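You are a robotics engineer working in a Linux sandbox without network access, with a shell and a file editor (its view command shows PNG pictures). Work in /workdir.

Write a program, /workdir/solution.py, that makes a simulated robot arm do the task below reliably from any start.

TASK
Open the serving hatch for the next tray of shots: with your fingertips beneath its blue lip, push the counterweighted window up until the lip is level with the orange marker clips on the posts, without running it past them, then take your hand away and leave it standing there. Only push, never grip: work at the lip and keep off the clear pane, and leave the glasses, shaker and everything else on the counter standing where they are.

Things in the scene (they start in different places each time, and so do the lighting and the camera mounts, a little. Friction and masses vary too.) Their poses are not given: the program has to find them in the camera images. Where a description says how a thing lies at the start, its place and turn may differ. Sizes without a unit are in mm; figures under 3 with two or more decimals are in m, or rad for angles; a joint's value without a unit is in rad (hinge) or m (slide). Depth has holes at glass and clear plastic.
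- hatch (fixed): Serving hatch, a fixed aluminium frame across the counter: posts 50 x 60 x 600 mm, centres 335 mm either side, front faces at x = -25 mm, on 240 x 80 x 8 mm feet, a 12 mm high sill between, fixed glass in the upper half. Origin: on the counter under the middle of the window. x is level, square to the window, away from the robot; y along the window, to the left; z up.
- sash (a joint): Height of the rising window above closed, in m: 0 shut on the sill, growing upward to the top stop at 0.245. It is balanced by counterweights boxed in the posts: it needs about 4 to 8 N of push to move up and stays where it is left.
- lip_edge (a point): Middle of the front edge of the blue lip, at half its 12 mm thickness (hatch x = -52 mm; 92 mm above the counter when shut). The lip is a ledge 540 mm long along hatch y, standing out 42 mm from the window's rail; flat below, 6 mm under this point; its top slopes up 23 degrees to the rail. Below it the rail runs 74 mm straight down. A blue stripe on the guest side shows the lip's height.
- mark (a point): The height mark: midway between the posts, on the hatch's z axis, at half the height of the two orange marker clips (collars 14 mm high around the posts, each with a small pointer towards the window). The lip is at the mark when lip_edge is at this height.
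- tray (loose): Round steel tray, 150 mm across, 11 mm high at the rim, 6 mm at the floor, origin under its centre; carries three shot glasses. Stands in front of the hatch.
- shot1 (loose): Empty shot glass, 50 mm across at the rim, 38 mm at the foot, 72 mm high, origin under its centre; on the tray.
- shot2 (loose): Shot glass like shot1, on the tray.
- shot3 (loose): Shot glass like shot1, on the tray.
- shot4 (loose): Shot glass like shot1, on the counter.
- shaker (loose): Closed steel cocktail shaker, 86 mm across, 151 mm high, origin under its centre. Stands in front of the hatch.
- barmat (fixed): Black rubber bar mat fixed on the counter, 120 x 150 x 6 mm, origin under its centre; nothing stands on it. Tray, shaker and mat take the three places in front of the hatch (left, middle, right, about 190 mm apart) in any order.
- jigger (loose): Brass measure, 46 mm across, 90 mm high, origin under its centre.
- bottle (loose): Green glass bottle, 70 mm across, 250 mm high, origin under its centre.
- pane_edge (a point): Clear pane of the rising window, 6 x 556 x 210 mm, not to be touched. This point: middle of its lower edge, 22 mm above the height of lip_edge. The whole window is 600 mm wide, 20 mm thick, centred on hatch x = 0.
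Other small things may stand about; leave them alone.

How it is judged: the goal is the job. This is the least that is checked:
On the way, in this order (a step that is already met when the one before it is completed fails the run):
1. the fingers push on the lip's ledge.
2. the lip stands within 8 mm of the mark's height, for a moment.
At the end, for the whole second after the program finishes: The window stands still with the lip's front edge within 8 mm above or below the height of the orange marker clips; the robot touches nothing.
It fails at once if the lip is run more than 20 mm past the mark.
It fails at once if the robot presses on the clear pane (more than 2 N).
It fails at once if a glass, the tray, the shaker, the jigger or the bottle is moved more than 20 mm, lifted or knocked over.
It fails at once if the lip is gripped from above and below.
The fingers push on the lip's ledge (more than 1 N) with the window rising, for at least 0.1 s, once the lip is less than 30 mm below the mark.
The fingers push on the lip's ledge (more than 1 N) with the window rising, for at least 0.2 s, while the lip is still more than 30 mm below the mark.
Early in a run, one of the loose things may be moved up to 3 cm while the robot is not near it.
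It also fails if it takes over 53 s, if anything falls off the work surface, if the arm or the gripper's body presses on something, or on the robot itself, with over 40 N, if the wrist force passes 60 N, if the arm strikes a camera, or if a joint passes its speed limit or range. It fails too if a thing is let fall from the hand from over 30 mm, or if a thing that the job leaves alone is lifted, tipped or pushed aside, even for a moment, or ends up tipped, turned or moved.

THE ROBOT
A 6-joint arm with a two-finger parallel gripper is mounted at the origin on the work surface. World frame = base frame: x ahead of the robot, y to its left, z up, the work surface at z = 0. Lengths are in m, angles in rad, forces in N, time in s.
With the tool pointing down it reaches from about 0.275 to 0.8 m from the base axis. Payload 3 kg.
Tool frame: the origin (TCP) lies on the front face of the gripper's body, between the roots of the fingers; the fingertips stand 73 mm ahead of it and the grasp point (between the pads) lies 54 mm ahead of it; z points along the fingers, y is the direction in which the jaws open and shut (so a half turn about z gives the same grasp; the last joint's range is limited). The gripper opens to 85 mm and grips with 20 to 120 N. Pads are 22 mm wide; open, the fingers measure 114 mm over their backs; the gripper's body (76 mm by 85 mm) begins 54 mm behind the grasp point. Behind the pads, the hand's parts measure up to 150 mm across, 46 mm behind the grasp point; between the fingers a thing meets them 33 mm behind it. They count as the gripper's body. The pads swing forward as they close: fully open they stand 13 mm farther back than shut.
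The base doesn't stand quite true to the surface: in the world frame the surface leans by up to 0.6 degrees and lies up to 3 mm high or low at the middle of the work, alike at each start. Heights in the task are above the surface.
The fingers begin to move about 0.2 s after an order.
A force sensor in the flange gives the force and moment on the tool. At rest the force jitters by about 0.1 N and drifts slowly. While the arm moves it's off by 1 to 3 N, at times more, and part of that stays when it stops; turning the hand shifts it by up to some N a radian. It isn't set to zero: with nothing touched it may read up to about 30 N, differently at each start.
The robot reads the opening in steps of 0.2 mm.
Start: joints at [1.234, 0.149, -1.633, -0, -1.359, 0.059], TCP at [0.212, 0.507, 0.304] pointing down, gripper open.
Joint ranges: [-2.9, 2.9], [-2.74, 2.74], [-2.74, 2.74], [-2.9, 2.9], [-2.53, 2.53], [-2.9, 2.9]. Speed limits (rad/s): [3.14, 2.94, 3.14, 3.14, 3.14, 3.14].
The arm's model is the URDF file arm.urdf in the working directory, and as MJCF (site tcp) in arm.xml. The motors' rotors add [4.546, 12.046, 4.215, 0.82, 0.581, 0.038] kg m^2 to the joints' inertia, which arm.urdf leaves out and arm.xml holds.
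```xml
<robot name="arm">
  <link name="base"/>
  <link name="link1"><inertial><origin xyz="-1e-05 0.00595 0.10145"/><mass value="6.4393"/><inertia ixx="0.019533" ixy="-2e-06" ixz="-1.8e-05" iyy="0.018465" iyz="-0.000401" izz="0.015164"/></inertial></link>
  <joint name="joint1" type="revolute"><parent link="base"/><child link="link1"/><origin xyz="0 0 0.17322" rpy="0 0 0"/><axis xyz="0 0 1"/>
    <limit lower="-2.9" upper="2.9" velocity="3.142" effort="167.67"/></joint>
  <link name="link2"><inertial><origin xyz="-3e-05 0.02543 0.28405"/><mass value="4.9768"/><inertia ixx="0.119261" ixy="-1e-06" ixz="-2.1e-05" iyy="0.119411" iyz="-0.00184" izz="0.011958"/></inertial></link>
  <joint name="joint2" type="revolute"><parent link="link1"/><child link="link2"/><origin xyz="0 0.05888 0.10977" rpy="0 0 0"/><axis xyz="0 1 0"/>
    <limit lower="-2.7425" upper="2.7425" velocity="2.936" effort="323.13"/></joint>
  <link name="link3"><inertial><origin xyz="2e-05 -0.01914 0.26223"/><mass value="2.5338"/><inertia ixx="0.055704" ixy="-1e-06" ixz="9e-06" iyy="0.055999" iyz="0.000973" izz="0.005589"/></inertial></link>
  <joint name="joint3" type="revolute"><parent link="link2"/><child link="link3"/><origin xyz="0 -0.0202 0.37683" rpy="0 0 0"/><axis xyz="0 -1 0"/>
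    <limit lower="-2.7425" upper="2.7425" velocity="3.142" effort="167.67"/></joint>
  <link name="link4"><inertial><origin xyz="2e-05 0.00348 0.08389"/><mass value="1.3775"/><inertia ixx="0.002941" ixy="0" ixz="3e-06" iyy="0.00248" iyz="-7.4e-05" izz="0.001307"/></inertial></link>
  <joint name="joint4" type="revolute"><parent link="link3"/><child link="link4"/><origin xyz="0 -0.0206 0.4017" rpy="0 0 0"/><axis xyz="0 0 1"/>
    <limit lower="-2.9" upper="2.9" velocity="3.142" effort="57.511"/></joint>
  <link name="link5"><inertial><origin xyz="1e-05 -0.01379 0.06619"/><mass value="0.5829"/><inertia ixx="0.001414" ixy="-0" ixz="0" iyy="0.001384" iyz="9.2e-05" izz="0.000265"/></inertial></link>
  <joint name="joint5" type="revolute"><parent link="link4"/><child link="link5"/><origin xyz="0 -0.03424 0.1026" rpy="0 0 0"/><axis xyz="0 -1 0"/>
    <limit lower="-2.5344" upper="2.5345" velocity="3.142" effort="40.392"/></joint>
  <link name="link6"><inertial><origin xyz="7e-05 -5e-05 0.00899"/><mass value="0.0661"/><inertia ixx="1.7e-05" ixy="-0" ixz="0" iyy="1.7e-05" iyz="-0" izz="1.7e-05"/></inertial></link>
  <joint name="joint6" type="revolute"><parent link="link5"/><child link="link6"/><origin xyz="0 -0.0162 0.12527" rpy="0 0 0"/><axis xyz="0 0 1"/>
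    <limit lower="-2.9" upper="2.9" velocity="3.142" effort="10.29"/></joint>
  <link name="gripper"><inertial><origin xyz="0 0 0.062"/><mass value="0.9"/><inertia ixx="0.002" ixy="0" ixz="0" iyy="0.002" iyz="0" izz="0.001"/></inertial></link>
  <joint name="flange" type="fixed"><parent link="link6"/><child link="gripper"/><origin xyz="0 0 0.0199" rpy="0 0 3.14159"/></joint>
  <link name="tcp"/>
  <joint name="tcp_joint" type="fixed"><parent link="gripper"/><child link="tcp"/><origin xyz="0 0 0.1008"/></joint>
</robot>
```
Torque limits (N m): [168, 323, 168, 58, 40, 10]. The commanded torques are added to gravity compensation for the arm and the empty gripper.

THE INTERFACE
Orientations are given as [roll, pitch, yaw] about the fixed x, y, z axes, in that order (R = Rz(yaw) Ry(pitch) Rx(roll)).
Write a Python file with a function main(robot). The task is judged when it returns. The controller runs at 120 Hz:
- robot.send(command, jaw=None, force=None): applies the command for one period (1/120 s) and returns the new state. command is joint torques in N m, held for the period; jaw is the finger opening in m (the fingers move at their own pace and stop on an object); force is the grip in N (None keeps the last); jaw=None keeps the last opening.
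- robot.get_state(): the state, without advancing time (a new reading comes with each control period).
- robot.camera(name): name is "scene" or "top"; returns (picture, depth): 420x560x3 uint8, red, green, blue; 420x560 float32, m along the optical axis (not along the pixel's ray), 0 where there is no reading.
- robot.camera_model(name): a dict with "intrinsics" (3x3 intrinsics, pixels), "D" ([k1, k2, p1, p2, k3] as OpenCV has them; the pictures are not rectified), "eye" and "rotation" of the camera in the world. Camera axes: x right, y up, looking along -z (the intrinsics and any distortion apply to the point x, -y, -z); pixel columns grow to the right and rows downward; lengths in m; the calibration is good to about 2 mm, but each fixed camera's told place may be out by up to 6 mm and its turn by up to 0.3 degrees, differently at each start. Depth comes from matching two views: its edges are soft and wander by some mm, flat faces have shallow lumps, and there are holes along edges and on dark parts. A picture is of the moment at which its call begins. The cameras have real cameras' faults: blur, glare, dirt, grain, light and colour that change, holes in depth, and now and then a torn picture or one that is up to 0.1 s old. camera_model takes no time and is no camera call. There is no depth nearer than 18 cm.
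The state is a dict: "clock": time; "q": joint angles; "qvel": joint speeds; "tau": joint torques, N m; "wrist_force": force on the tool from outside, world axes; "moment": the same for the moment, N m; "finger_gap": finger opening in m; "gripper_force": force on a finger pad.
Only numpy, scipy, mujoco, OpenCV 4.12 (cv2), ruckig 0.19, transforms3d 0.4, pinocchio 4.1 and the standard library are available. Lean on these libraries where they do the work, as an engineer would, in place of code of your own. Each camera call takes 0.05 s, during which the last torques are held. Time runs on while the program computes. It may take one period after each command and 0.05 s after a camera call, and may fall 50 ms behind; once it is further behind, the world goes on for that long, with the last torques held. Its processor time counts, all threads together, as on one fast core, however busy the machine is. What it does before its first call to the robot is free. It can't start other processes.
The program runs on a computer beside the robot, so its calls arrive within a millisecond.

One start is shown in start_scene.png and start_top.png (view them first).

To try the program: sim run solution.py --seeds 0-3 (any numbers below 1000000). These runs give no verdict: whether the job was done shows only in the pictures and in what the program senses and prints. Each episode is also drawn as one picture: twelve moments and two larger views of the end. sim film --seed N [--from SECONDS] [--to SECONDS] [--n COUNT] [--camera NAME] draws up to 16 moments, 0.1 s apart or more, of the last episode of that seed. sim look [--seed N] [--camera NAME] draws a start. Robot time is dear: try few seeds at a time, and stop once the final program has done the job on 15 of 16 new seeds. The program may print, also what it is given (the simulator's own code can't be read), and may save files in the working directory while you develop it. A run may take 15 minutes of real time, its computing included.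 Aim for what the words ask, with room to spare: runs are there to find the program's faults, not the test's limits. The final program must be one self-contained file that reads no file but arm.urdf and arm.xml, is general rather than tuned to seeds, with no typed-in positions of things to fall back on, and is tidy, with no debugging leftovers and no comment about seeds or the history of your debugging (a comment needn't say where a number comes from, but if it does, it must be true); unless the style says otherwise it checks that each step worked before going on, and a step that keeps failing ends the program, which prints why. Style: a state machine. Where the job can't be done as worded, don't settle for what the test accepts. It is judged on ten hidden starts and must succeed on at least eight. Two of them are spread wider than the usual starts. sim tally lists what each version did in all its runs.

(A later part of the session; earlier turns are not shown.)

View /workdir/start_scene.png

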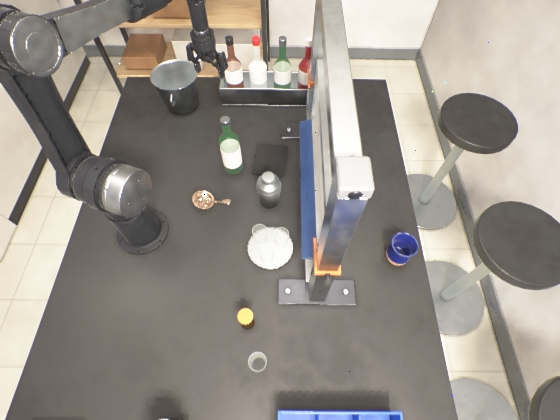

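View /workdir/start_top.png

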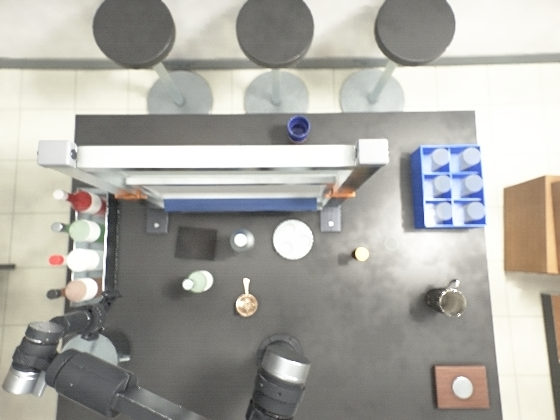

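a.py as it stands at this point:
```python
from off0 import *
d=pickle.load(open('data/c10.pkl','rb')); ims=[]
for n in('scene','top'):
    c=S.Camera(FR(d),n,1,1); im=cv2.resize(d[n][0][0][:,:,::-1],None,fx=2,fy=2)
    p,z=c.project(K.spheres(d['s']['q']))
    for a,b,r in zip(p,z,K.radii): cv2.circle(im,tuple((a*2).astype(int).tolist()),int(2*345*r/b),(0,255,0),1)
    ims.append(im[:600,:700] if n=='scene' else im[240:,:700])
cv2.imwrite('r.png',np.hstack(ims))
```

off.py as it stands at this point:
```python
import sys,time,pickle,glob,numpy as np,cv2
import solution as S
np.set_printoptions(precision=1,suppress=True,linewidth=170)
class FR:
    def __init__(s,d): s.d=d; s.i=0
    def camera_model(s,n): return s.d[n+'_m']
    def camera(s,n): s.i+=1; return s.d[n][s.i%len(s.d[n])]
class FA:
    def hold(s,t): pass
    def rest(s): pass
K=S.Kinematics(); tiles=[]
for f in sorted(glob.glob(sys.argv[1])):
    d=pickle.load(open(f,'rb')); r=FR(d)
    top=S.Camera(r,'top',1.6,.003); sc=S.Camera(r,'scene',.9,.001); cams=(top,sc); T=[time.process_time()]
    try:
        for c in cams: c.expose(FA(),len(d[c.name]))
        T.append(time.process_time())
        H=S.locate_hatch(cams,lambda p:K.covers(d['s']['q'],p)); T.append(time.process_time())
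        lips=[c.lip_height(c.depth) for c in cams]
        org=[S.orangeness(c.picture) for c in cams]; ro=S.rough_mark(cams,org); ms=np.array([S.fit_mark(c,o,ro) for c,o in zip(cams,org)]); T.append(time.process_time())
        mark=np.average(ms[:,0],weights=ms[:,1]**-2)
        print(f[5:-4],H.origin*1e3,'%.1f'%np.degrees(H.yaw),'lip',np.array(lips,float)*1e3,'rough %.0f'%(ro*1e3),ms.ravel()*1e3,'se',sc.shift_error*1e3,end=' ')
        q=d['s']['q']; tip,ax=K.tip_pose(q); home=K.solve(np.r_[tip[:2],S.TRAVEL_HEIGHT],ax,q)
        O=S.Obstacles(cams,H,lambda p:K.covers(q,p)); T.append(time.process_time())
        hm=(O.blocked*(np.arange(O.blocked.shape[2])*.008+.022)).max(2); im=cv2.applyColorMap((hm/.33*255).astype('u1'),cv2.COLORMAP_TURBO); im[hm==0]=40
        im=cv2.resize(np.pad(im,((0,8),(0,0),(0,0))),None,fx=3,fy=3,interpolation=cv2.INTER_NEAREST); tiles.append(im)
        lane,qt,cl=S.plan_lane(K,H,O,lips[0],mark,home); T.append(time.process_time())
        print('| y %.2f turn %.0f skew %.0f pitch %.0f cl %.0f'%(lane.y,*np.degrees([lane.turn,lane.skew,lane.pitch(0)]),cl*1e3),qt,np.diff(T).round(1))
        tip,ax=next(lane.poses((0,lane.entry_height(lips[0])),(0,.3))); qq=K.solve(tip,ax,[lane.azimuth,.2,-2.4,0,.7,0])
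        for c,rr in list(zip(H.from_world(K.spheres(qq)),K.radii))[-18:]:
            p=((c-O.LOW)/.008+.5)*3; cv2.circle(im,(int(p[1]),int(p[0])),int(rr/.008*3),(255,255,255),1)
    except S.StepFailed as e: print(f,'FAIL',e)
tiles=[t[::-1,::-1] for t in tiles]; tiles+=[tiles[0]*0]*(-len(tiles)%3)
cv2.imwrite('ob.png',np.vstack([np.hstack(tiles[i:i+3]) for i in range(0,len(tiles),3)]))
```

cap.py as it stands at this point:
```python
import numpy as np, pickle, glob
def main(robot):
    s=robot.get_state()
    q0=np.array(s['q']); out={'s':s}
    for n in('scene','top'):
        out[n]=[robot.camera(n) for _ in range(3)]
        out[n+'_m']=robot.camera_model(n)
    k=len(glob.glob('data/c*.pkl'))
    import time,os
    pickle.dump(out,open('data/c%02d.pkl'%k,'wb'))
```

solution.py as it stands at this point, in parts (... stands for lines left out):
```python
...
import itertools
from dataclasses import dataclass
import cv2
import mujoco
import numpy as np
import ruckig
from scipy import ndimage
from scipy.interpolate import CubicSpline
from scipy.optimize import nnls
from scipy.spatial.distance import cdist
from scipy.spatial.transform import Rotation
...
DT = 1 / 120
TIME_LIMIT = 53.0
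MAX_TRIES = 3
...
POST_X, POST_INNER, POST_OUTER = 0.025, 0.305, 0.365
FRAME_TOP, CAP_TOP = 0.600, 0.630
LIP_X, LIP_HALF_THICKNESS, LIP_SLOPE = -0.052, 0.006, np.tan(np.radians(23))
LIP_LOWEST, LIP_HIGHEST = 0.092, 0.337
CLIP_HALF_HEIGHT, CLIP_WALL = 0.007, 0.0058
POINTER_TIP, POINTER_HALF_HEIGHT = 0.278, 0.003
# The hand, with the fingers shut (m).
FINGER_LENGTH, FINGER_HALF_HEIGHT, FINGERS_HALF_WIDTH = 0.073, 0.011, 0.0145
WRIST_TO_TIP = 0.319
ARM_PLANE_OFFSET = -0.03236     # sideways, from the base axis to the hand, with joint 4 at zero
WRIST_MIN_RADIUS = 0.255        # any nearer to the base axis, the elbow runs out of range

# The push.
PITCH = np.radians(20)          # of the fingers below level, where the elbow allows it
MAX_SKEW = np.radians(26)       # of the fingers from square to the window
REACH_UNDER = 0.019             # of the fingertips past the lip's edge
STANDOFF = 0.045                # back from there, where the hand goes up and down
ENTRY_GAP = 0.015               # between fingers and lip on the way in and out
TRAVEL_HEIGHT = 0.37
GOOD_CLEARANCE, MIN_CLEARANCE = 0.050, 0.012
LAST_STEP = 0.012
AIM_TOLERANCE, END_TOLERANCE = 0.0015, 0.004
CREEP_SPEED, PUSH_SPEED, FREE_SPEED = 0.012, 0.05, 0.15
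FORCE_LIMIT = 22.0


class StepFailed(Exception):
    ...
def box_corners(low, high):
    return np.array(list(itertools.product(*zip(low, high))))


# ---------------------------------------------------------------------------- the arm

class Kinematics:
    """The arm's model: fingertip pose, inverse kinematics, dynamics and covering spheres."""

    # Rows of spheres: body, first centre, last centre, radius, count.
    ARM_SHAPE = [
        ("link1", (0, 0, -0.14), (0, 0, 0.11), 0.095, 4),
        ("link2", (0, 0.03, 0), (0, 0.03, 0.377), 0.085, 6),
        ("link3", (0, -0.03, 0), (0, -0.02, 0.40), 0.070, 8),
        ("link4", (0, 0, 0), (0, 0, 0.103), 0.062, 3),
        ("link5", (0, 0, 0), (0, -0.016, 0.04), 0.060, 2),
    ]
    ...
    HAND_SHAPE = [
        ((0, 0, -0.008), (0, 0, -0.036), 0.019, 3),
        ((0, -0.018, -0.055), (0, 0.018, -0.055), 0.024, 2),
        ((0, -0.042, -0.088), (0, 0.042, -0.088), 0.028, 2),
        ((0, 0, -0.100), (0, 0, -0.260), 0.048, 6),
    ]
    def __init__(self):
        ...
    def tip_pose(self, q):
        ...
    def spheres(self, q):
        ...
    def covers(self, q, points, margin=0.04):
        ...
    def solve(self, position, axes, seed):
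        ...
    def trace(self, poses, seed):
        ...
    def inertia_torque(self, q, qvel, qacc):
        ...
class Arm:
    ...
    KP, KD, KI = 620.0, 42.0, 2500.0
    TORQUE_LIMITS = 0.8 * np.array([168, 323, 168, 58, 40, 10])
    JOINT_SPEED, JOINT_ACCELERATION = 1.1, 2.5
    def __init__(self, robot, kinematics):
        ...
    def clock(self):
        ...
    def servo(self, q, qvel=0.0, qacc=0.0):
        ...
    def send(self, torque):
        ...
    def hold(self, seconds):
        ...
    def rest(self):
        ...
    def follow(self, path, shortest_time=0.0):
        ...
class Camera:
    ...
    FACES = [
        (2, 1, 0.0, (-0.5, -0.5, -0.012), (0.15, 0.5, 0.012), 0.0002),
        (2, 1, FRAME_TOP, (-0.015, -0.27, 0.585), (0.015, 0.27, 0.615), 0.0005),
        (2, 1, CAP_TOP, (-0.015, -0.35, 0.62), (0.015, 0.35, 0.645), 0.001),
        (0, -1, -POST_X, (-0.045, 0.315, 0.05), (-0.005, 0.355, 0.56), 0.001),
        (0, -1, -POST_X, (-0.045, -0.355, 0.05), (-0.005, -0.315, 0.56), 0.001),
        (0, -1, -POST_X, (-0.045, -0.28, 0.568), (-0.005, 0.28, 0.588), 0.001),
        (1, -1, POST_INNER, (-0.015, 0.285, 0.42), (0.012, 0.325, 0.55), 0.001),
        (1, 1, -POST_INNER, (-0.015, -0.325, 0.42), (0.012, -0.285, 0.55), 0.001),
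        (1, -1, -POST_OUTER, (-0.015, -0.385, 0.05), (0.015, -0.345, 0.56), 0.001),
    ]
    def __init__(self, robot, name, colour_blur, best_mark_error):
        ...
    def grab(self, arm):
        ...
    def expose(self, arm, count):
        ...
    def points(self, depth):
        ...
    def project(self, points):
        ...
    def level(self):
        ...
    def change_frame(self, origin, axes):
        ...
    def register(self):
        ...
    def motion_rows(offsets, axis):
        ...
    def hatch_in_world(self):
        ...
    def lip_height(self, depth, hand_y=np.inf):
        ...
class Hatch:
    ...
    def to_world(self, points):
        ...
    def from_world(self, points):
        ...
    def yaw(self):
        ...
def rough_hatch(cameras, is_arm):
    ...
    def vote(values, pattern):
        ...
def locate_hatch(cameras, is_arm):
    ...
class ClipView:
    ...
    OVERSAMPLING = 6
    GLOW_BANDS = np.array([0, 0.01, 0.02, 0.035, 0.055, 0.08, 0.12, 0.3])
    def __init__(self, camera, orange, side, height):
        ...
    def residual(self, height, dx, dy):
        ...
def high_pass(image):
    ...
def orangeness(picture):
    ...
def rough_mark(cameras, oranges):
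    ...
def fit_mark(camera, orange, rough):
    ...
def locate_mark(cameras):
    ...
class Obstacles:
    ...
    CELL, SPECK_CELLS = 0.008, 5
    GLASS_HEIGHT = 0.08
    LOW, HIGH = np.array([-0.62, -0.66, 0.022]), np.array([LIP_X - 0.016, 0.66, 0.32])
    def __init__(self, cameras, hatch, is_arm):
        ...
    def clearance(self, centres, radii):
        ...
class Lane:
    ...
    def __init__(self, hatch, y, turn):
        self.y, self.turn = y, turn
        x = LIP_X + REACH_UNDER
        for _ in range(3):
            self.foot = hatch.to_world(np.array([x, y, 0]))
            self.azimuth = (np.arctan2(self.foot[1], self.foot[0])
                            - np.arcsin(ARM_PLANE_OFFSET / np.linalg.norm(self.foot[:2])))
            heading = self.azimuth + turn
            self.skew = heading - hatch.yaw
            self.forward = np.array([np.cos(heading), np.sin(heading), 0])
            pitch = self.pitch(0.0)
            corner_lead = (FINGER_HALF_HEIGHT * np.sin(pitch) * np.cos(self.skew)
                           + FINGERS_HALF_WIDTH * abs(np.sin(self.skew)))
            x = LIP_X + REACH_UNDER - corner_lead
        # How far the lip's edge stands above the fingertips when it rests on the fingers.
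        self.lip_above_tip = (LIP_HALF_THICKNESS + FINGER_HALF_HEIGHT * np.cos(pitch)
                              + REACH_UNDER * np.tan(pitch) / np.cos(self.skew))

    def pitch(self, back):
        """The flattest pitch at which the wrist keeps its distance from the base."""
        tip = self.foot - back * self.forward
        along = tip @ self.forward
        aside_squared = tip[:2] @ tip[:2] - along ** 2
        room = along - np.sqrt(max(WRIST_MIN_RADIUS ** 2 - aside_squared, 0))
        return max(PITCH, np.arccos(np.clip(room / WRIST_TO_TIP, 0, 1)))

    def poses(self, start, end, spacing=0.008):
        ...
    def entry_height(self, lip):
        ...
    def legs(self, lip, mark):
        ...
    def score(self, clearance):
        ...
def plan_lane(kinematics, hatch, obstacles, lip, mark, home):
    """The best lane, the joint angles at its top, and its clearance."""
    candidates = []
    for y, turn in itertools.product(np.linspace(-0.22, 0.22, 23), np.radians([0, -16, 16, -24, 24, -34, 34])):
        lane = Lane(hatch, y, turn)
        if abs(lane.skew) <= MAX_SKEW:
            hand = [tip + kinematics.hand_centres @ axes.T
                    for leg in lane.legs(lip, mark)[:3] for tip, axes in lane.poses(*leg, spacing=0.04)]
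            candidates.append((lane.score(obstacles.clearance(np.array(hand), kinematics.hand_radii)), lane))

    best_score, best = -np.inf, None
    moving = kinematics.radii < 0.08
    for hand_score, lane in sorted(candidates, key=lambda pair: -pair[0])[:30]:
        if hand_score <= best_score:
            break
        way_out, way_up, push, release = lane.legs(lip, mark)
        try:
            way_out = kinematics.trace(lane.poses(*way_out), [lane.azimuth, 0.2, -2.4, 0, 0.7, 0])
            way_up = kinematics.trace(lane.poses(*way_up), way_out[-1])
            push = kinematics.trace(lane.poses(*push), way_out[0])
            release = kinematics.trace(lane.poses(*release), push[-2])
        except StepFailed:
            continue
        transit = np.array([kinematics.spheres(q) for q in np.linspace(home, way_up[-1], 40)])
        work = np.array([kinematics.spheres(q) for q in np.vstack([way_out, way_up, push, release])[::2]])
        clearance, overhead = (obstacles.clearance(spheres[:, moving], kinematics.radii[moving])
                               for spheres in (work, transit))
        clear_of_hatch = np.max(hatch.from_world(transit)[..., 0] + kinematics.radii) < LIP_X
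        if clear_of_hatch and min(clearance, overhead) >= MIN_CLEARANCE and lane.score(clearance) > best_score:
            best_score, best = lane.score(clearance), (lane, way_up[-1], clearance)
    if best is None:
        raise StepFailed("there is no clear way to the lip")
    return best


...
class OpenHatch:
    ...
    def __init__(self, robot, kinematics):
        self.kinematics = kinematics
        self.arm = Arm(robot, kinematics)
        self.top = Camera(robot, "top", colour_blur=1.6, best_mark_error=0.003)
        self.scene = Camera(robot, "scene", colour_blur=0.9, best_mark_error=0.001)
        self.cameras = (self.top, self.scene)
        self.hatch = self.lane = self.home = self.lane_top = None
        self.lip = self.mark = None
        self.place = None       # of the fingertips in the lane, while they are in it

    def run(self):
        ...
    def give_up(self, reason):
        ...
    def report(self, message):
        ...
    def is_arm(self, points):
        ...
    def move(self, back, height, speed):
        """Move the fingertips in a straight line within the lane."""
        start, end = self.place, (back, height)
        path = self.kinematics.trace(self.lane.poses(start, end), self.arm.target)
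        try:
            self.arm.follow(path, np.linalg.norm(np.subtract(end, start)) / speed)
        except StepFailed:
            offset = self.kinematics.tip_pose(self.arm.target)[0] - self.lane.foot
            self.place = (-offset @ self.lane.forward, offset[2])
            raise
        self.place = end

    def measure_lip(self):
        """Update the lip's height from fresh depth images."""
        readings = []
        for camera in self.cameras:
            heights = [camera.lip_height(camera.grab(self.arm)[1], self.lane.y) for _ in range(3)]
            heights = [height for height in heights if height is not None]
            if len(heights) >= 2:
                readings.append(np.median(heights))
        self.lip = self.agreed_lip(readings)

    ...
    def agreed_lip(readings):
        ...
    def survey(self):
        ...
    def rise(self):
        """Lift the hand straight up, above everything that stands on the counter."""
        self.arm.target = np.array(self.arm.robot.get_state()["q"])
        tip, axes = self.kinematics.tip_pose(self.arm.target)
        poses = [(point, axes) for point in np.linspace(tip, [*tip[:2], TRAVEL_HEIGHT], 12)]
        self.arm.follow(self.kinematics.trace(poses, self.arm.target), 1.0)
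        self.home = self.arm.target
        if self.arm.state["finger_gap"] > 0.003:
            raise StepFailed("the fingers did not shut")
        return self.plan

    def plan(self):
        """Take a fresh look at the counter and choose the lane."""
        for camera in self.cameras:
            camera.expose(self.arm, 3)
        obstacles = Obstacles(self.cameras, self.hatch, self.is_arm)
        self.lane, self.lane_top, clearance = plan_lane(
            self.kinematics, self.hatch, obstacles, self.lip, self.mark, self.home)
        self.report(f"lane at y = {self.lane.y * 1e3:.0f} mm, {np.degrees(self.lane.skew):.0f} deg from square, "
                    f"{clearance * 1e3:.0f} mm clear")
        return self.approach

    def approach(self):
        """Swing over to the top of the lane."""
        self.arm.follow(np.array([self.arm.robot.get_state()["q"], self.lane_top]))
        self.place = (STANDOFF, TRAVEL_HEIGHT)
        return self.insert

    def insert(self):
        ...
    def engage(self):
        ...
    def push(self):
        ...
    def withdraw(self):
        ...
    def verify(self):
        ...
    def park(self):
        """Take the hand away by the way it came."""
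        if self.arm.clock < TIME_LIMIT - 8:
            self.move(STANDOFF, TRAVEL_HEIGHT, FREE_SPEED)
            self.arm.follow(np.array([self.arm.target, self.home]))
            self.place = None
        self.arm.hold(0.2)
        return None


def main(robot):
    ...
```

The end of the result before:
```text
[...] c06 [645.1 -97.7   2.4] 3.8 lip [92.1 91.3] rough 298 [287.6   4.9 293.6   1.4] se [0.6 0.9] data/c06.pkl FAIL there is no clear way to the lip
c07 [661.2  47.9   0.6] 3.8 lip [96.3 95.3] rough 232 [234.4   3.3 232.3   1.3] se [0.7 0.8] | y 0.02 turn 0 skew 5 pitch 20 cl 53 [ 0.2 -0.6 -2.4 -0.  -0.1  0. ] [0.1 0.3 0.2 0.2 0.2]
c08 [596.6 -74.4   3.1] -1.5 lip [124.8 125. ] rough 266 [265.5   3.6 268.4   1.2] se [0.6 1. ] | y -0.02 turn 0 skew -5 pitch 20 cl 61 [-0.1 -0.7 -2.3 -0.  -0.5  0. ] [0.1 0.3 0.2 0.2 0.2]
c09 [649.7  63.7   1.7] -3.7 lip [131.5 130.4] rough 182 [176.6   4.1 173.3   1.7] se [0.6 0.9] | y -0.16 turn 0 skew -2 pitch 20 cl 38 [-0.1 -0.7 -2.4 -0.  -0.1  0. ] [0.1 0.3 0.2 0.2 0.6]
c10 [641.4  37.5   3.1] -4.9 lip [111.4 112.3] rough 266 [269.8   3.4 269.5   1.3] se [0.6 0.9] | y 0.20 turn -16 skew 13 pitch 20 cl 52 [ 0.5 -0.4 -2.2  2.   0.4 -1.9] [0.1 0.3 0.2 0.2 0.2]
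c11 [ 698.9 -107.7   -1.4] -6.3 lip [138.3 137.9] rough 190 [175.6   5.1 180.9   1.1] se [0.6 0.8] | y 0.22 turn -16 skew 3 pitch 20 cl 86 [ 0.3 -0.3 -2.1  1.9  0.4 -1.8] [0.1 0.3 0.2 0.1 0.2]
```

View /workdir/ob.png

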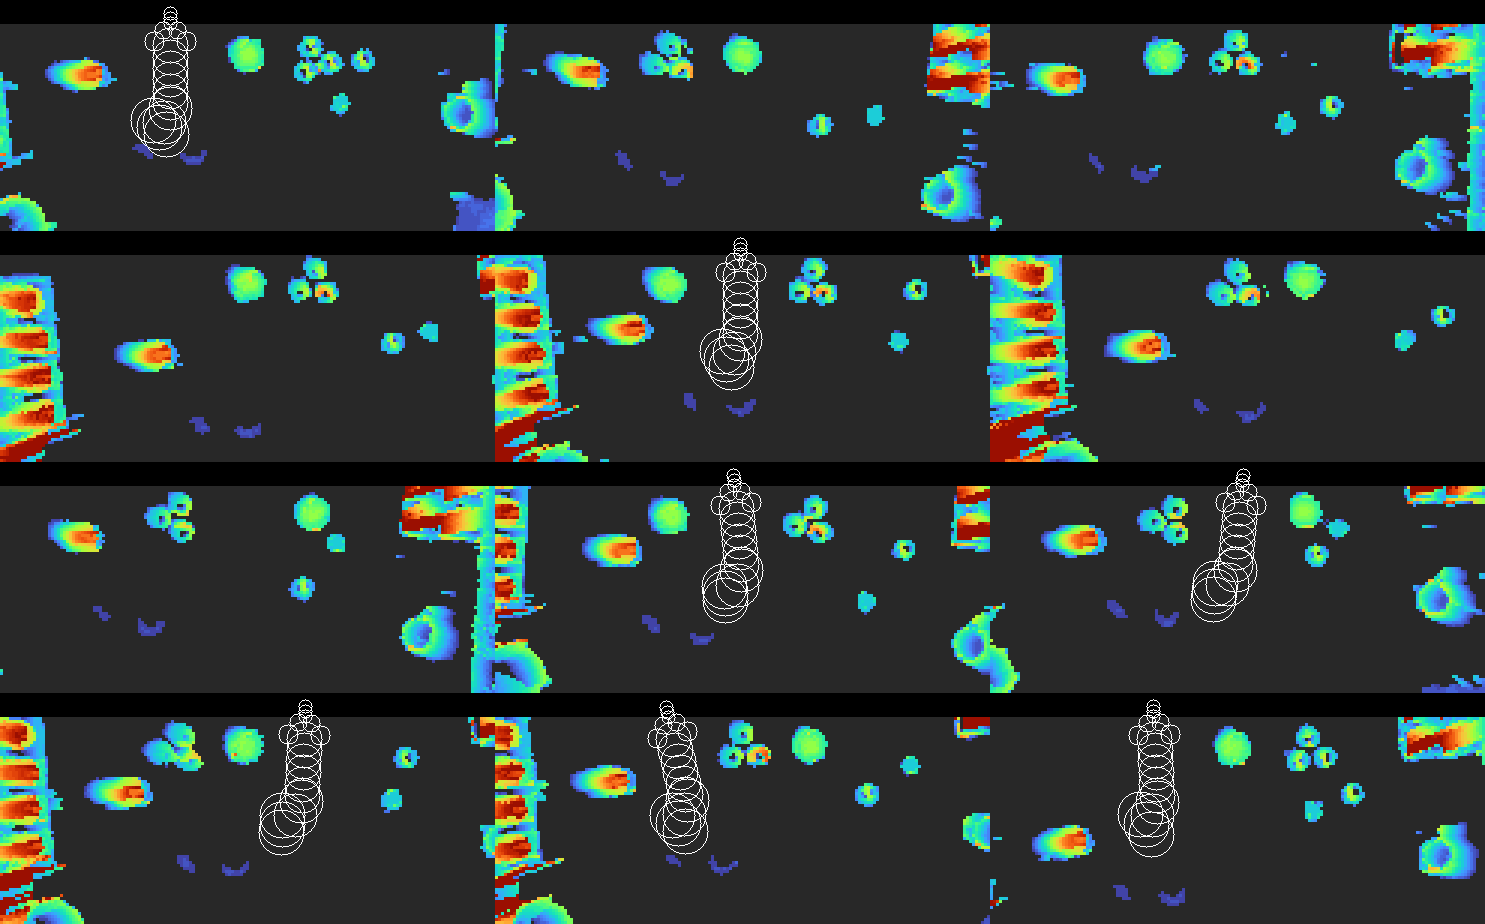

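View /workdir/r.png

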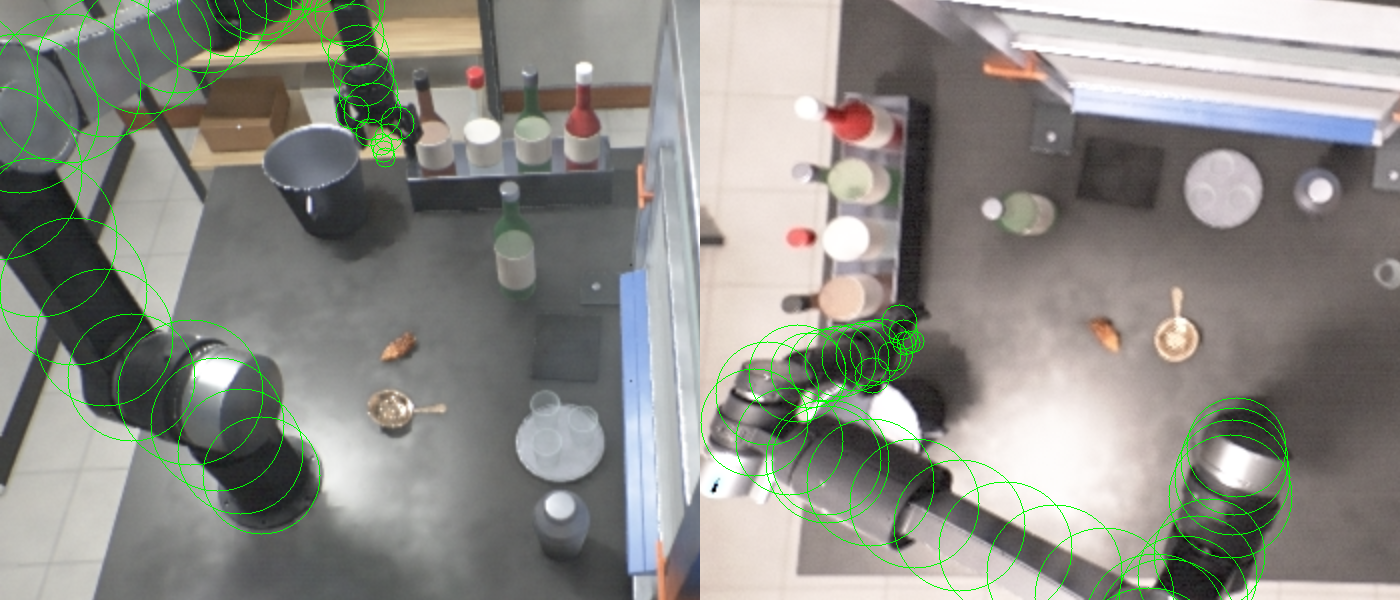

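```bash
cd /workdir; python3 - <<'E'
s=open('solution.py').read()
s=s.replace('''        ("link5", (0, 0, 0), (0, -0.016, 0.04), 0.060, 2),''','''        ("link4", (0, 0, 0.103), (0, 0.06, 0.103), 0.055, 3),
        ("link5", (0, 0, 0), (0, -0.016, 0.04), 0.058, 2),''')
open('solution.py','w').write(s)
s=s.replace('''        except StepFailed:
            continue''','''        except StepFailed as e:
            print('\\n  ',round(lane.y,2),round(lane.turn,2),e,type(way_out),type(way_up),type(push),end=''); continue''').replace("        if clear_of_hatch and","        print('\\n  ',round(lane.y,2),round(lane.turn,2),way_up[-1],round(clearance,3),round(overhead,3),np.max(hatch.from_world(transit)[..., 0] + kinematics.radii).round(3),end='')\n        if clear_of_hatch and")
open('dbg.py','w').write(s)
E
sed 's/import solution/import dbg/' off.py > a.py; python3 a.py 'data/c0[139].pkl' | cut -c1-170 | awk 'NR%3==1'
```

```text
c01 [670.9  -2.3  -0.8] 6.2 lip [117.9 118.1] rough 288 [288.7   3.5 288.2   1.2] se [0.6 0.8] 
   -0.14 0.28 [-0.6 -0.3 -2.3 -1.6  0.6  1.3] 0.013 0.054 0.083
   -0.22 0.59 [-0.8 -0.  -2.1 -1.7  1.1  1.2] -0.05 0.072 0.162
   -0.16 0.0 [-0.2 -0.4 -2.3 -0.  -0.1  0. ] -0.004 0.013 -0.015
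   -0.2 0.59 [-0.8 -0.  -2.1 -1.7  1.1  1.2] -0.056 0.072 0.159
   -0.1 0.28 [-0.6 -0.4 -2.4 -1.6  0.7  1.3] -0.019 0.056 0.078
   -0.08 0.59 [-0.7 -0.1 -2.2 -1.8  1.1  1.2] -0.037 0.074 0.144
   -0.22 0.28 [-0.7 -0.3 -2.3 -1.6  0.6  1.3] -0.029 0.052 0.093
   0.1 0.0 [ 0.2 -0.6 -2.4 -0.  -0.1  0. ] -0.026 0.013 -0.064
   -0.16 0.42 [-0.7 -0.2 -2.2 -1.7  0.9  1.3] -0.035 0.061 0.116
   0.06 -0.28 [ 0.2 -0.5 -2.3  2.1  0.4 -2. ] -0.027 0.042 -0.026data/c01.pkl FAIL there is no clear way to the lip
   0.16 -0.28 [ 0.5 -0.2 -2.   1.9  0.3 -1.8] -0.054 0.028 -0.071
   0.14 -0.28 [ 0.4 -0.2 -2.1  1.9  0.3 -1.8] -0.044 0.029 -0.071
   0.22 -0.28 [ 0.5 -0.1 -2.   1.9  0.3 -1.8] -0.054 0.024 -0.071
   0.12 -0.28 [ 0.4 -0.3 -2.1  1.9  0.4 -1.8] -0.032 0.031 -0.071
   0.12 -0.59 [ 0.6 -0.1 -1.9  1.8  0.8 -1.5] -0.059 0.026 -0.063
   0.06 -0.59 [ 0.6 -0.1 -1.9  1.8  0.9 -1.5] -0.053 0.027 -0.057
   -0.06 0.0 [ 0.1 -0.5 -2.3 -0.  -0.1  0. ] -0.026 0.062 -0.071
   -0.12 -0.42 [ 0.2 -0.3 -2.1  1.9  0.6 -1.7] -0.027 0.041 -0.037
   -0.12 -0.28 [ 0.1 -0.4 -2.2  2.   0.4 -1.9] -0.025 0.047 -0.046
   0.14 -0.59 [ 0.6 -0.  -1.9  1.8  0.8 -1.5] -0.06 0.025 -0.065
   -0.22 0.0 [-0.2 -0.6 -2.4 -0.  -0.1  0. ] 0.085 0.02 -0.044
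   -0.18 0.0 [-0.1 -0.7 -2.4 -0.  -0.1  0. ] 0.054 0.02 -0.052
   -0.16 0.28 [-0.6 -0.5 -2.5 -1.7  0.7  1.4] 0.064 0.061 0.073
   -0.2 0.42 [-0.8 -0.4 -2.4 -1.7  0.9  1.3] 0.048 0.063 0.109
   -0.14 0.28 [-0.6 -0.5 -2.5 -1.7  0.7  1.4] 0.047 0.062 0.071
   -0.12 0.42 [-0.7 -0.4 -2.4 -1.7  1.   1.3] 0.043 0.067 0.1| y -0.16 turn 0 skew -2 pitch 20 cl 38 [-0.1 -0.7 -2.4 -0.  -0.1  0. ] [0.1 0.3 0.2 0.5 0.6]
```

```bash
cd /workdir; cat > p.py <<'E'
s=open('solution.py').read()
def rep(a,b):
    global s
    assert a in s,a
    s=s.replace(a,b)
rep("PITCH = np.radians(20)          # of the fingers below level, where the elbow allows it\nMAX_SKEW = np.radians(26) ","PITCHES = np.radians([20, 32])  # of the fingers below level, where the elbow allows it\nTURNS = np.radians([0, -10, 10, -16, 16, -24, 24, -34, 34])\nMAX_SKEW = np.radians(32) ")
rep("TRAVEL_HEIGHT = 0.37\n","TRAVEL_HEIGHT, TRAVEL_RADIUS = 0.38, 0.38   # of the fingertips while the arm swings round\n")
rep('''y, turn):
        self.y, self.turn = y, turn''','''y, turn, least_pitch):
        self.y, self.turn, self.least_pitch = y, turn, least_pitch''')
rep("max(PITCH, ","max(self.least_pitch, ")
rep('''    for y, turn in itertools.product(np.linspace(-0.22, 0.22, 23), np.radians([0, -16, 16, -24, 24, -34, 34])):
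        lane = Lane(hatch, y, turn)''','''    for y, turn, pitch in itertools.product(np.linspace(-0.23, 0.23, 24), TURNS, PITCHES):
        lane = Lane(hatch, y, turn, pitch)''')
rep('''    best_score, best = -np.inf, None
''','''    tip, axes = kinematics.tip_pose(home)
    drawn_in = kinematics.solve(np.r_[tip[:2] * TRAVEL_RADIUS / np.linalg.norm(tip[:2]), tip[2]], axes, home)
    best_score, best = -np.inf, None
''')
rep("[:30]:","[:80]:")
rep('''        transit = np.array([kinematics.spheres(q) for q in np.linspace(home, way_up[-1], 40)])''','''        route = np.array([home, np.r_[lane.azimuth, drawn_in[1:]], way_up[-1]])
        transit = np.array([kinematics.spheres(q) for leg in zip(route, route[1:]) for q in np.linspace(*leg, 20)])''')
rep("(lane, way_up[-1], clearance)","(lane, route, clearance)")
rep("The best lane, the joint angles at its top, and its clearance.","The best lane, the joint route from home to its top, and its clearance.")
rep("self.home = self.lane_top = None","self.home = self.route = None")
rep("self.lane, self.lane_top, clearance","self.lane, self.route, clearance")
rep('''        self.arm.follow(np.array([self.arm.robot.get_state()["q"], self.lane_top]))
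''','''        self.arm.target = np.array(self.arm.robot.get_state()["q"])
        self.travel(self.route[1:])
''')
rep('''            self.arm.follow(np.array([self.arm.target, self.home]))
            self.place = None
''','''            self.place = None
            self.travel(self.route[1:2])
''')
rep("Take the hand away by the way it came.","Take the hand up and away from the hatch by the way it came.")
rep('''    def measure_lip(self)''','''    def travel(self, stops):
        for q in stops:
            self.arm.follow(np.array([self.arm.target, q]))

    def measure_lip(self)''')
open('solution.py','w').write(s)
s=s.replace('''        except StepFailed:
            continue''','''        except StepFailed as e:
            print('\\n  ',round(lane.y,2),round(lane.turn,2),e,type(way_out),type(way_up),type(push),end=''); continue''').replace("        if clear_of_hatch and","        print('\\n  ',round(lane.y,2),round(lane.turn,2),round(lane.least_pitch,2),way_up[-1],round(clearance,3),round(overhead,3),np.max(hatch.from_world(transit)[..., 0] + kinematics.radii).round(3),end='')\n        if clear_of_hatch and")
open('dbg.py','w').write(s)
E
python3 p.py; sed -i 's/cl\*1e3),qt,/cl*1e3),qt[-1],/' off.py; export OMP_NUM_THREADS=1 OPENBLAS_NUM_THREADS=1; python3 off.py 'data/c*.pkl' | cut -d'|' -f2; sed 's/import solution/import dbg/;s/ob.png/ob2.png/' off.py > a.py; python3 a.py 'data/c0[13].pkl' | cut -c1-170 | awk 'NR%3==1'
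```

View /workdir/ob.png

```text
 y 0.23 turn -16 skew 11 pitch 20 cl 79 [ 0.4 -0.7 -2.3  2.3  0.4 -2.2] [0.1 0.3 0.2 0.2 0.6]
 y -0.23 turn 0 skew -23 pitch 32 cl 48 [-0.3 -0.3 -2.1 -0.  -0.4  0. ] [0.1 0.4 0.2 0.2 0.5]
c02 [ 651.5 -112.     1.3] 1.2 lip [127.8 128.5] rough 240 [237.2   4.2 241.2   1.9] se [0.7 0.9] data/c02.pkl FAIL there is no clear way to the lip
c03 [708.   79.    0.5] -5.8 lip [134.5 134.2] rough 280 [285.6   3.3 282.2   1.3] se [0.7 0.8] data/c03.pkl FAIL there is no clear way to the lip
 y 0.03 turn 0 skew 19 pitch 20 cl 50 [ 0.2 -0.6 -2.4 -0.  -0.1  0. ] [0.1 0.2 0.1 0.1 0.4]
c05 [670.5 136.3   0.2] -2.9 lip [93.  93.2] rough 226 [227.5   3.7 229.6   1.6] se [0.6 0.8] data/c05.pkl FAIL there is no clear way to the lip
 y -0.01 turn 10 skew -1 pitch 20 cl 51 [-0.5 -0.6 -2.5 -1.7  0.6  1.5] [0.1 0.4 0.2 0.2 0.6]
 y 0.03 turn 0 skew 6 pitch 20 cl 47 [ 0.2 -0.6 -2.4 -0.  -0.1  0. ] [0.1 0.3 0.2 0.2 0.5]
 y -0.01 turn 0 skew -4 pitch 20 cl 61 [-0.1 -0.7 -2.3 -0.  -0.6  0. ] [0.1 0.3 0.2 0.1 0.4]
 y -0.23 turn 0 skew -9 pitch 20 cl 93 [-0.2 -0.6 -2.4 -0.  -0.2  0. ] [0.1 0.2 0.1 0.1 0.3]
 y 0.21 turn -10 skew 20 pitch 20 cl 48 [ 0.3 -0.5 -2.2  2.7  0.1 -2.7] [0.1 0.2 0.2 0.1 0.5]
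 y 0.21 turn -10 skew 8 pitch 20 cl 69 [ 0.1 -0.4 -2.2  2.5  0.1 -2.5] [0.1 0.3 0.2 0.1 0.6]
c01 [670.9  -2.3  -0.8] 6.2 lip [117.9 118.1] rough 288 [288.7   3.5 288.2   1.2] se [0.6 0.8] 
c03 [708.   79.    0.5] -5.8 lip [134.5 134.2] rough 280 [285.6   3.3 282.2   1.3] se [0.7 0.8] 
   0.19 -0.17 0.35 [ 0.4 -0.2 -2.   2.3  0.1 -2.3] -0.048 0.043 -0.07
   0.21 0.0 0.35 [ 0.4 -0.2 -2.1 -0.  -0.   0. ] -0.005 0.069 -0.069
   0.23 -0.17 0.35 [ 0.4 -0.2 -2.   2.3  0.1 -2.3] -0.054 0.039 -0.071
   0.19 -0.28 0.56 [ 0.4 -0.2 -1.9  2.6  0.5 -2.5] -0.026 0.057 -0.048
   0.17 -0.17 a pose is out of the arm's reach <class 'numpy.ndarray'> <class 'tuple'> <class 'tuple'>
   0.13 -0.42 0.35 [ 0.5 -0.2 -2.   1.9  0.6 -1.7] -0.052 0.065 -0.058
   0.15 -0.42 0.35 [ 0.6 -0.2 -2.   1.8  0.6 -1.7] -0.055 0.059 -0.06
   0.21 -0.28 0.56 [ 0.4 -0.1 -1.9  2.6  0.5 -2.5] -0.03 0.053 -0.05
   0.15 -0.17 a pose is out of the arm's reach <class 'numpy.ndarray'> <class 'tuple'> <class 'tuple'>
   0.17 -0.42 0.35 [ 0.6 -0.1 -1.9  1.8  0.6 -1.7] -0.055 0.053 -0.063
   0.23 -0.28 0.35 [ 0.5 -0.1 -1.9  1.9  0.3 -1.8] -0.055 0.042 -0.071
   0.09 -0.59 0.35 [ 0.6 -0.1 -1.9  1.8  0.9 -1.5] -0.055 0.063 -0.037
   0.11 -0.59 0.56 [ 0.5 -0.1 -1.8  2.2  0.9 -1.9] -0.039 0.064 -0.022
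   0.13 -0.17 a pose is out of the arm's reach <class 'numpy.ndarray'> <class 'tuple'> <class 'tuple'>
   0.11 -0.28 0.56 [ 0.3 -0.3 -2.   2.6  0.5 -2.6] -0.009 0.064 -0.039
   0.09 -0.42 0.56 [ 0.4 -0.2 -1.9  2.4  0.6 -2.2] -0.011 0.063 -0.031
   0.09 -0.42 0.35 [ 0.5 -0.2 -2.   1.9  0.6 -1.7] -0.047 0.063 -0.053
   0.11 -0.17 0.35 [ 0.2 -0.3 -2.1  2.5  0.1 -2.5] -0.025 0.06 -0.066
   0.07 -0.28 0.35 [ 0.3 -0.3 -2.1  2.   0.4 -1.9] -0.026 0.062 -0.061
   -0.07 0.0 0.56 [ 0.1 -0.4 -2.1 -0.  -0.4  0. ] -0.021 0.06 -0.073
   -0.07 0.0 0.35 [ 0.1 -0.5 -2.3 -0.  -0.1  0. ] -0.028 0.06 -0.071
   -0.05 0.0 0.35 [ 0.1 -0.5 -2.3 -0.  -0.1  0. ] -0.027 0.06 -0.071
   -0.13 -0.42 0.56 [ 0.1 -0.3 -2.   2.4  0.7 -2.2] -0.02 0.058 -0.0
   -0.05 0.28 0.56 [-0.3 -0.3 -2.2 -2.1  0.7  1.8] -0.019 0.06 0.01
   -0.15 -0.42 0.35 [ 0.2 -0.4 -2.1  1.9  0.6 -1.7] -0.024 0.058 -0.016
   0.15 -0.59 0.56 [ 0.6 -0.  -1.7  2.2  0.9 -1.9] -0.059 0.065 -0.027
```

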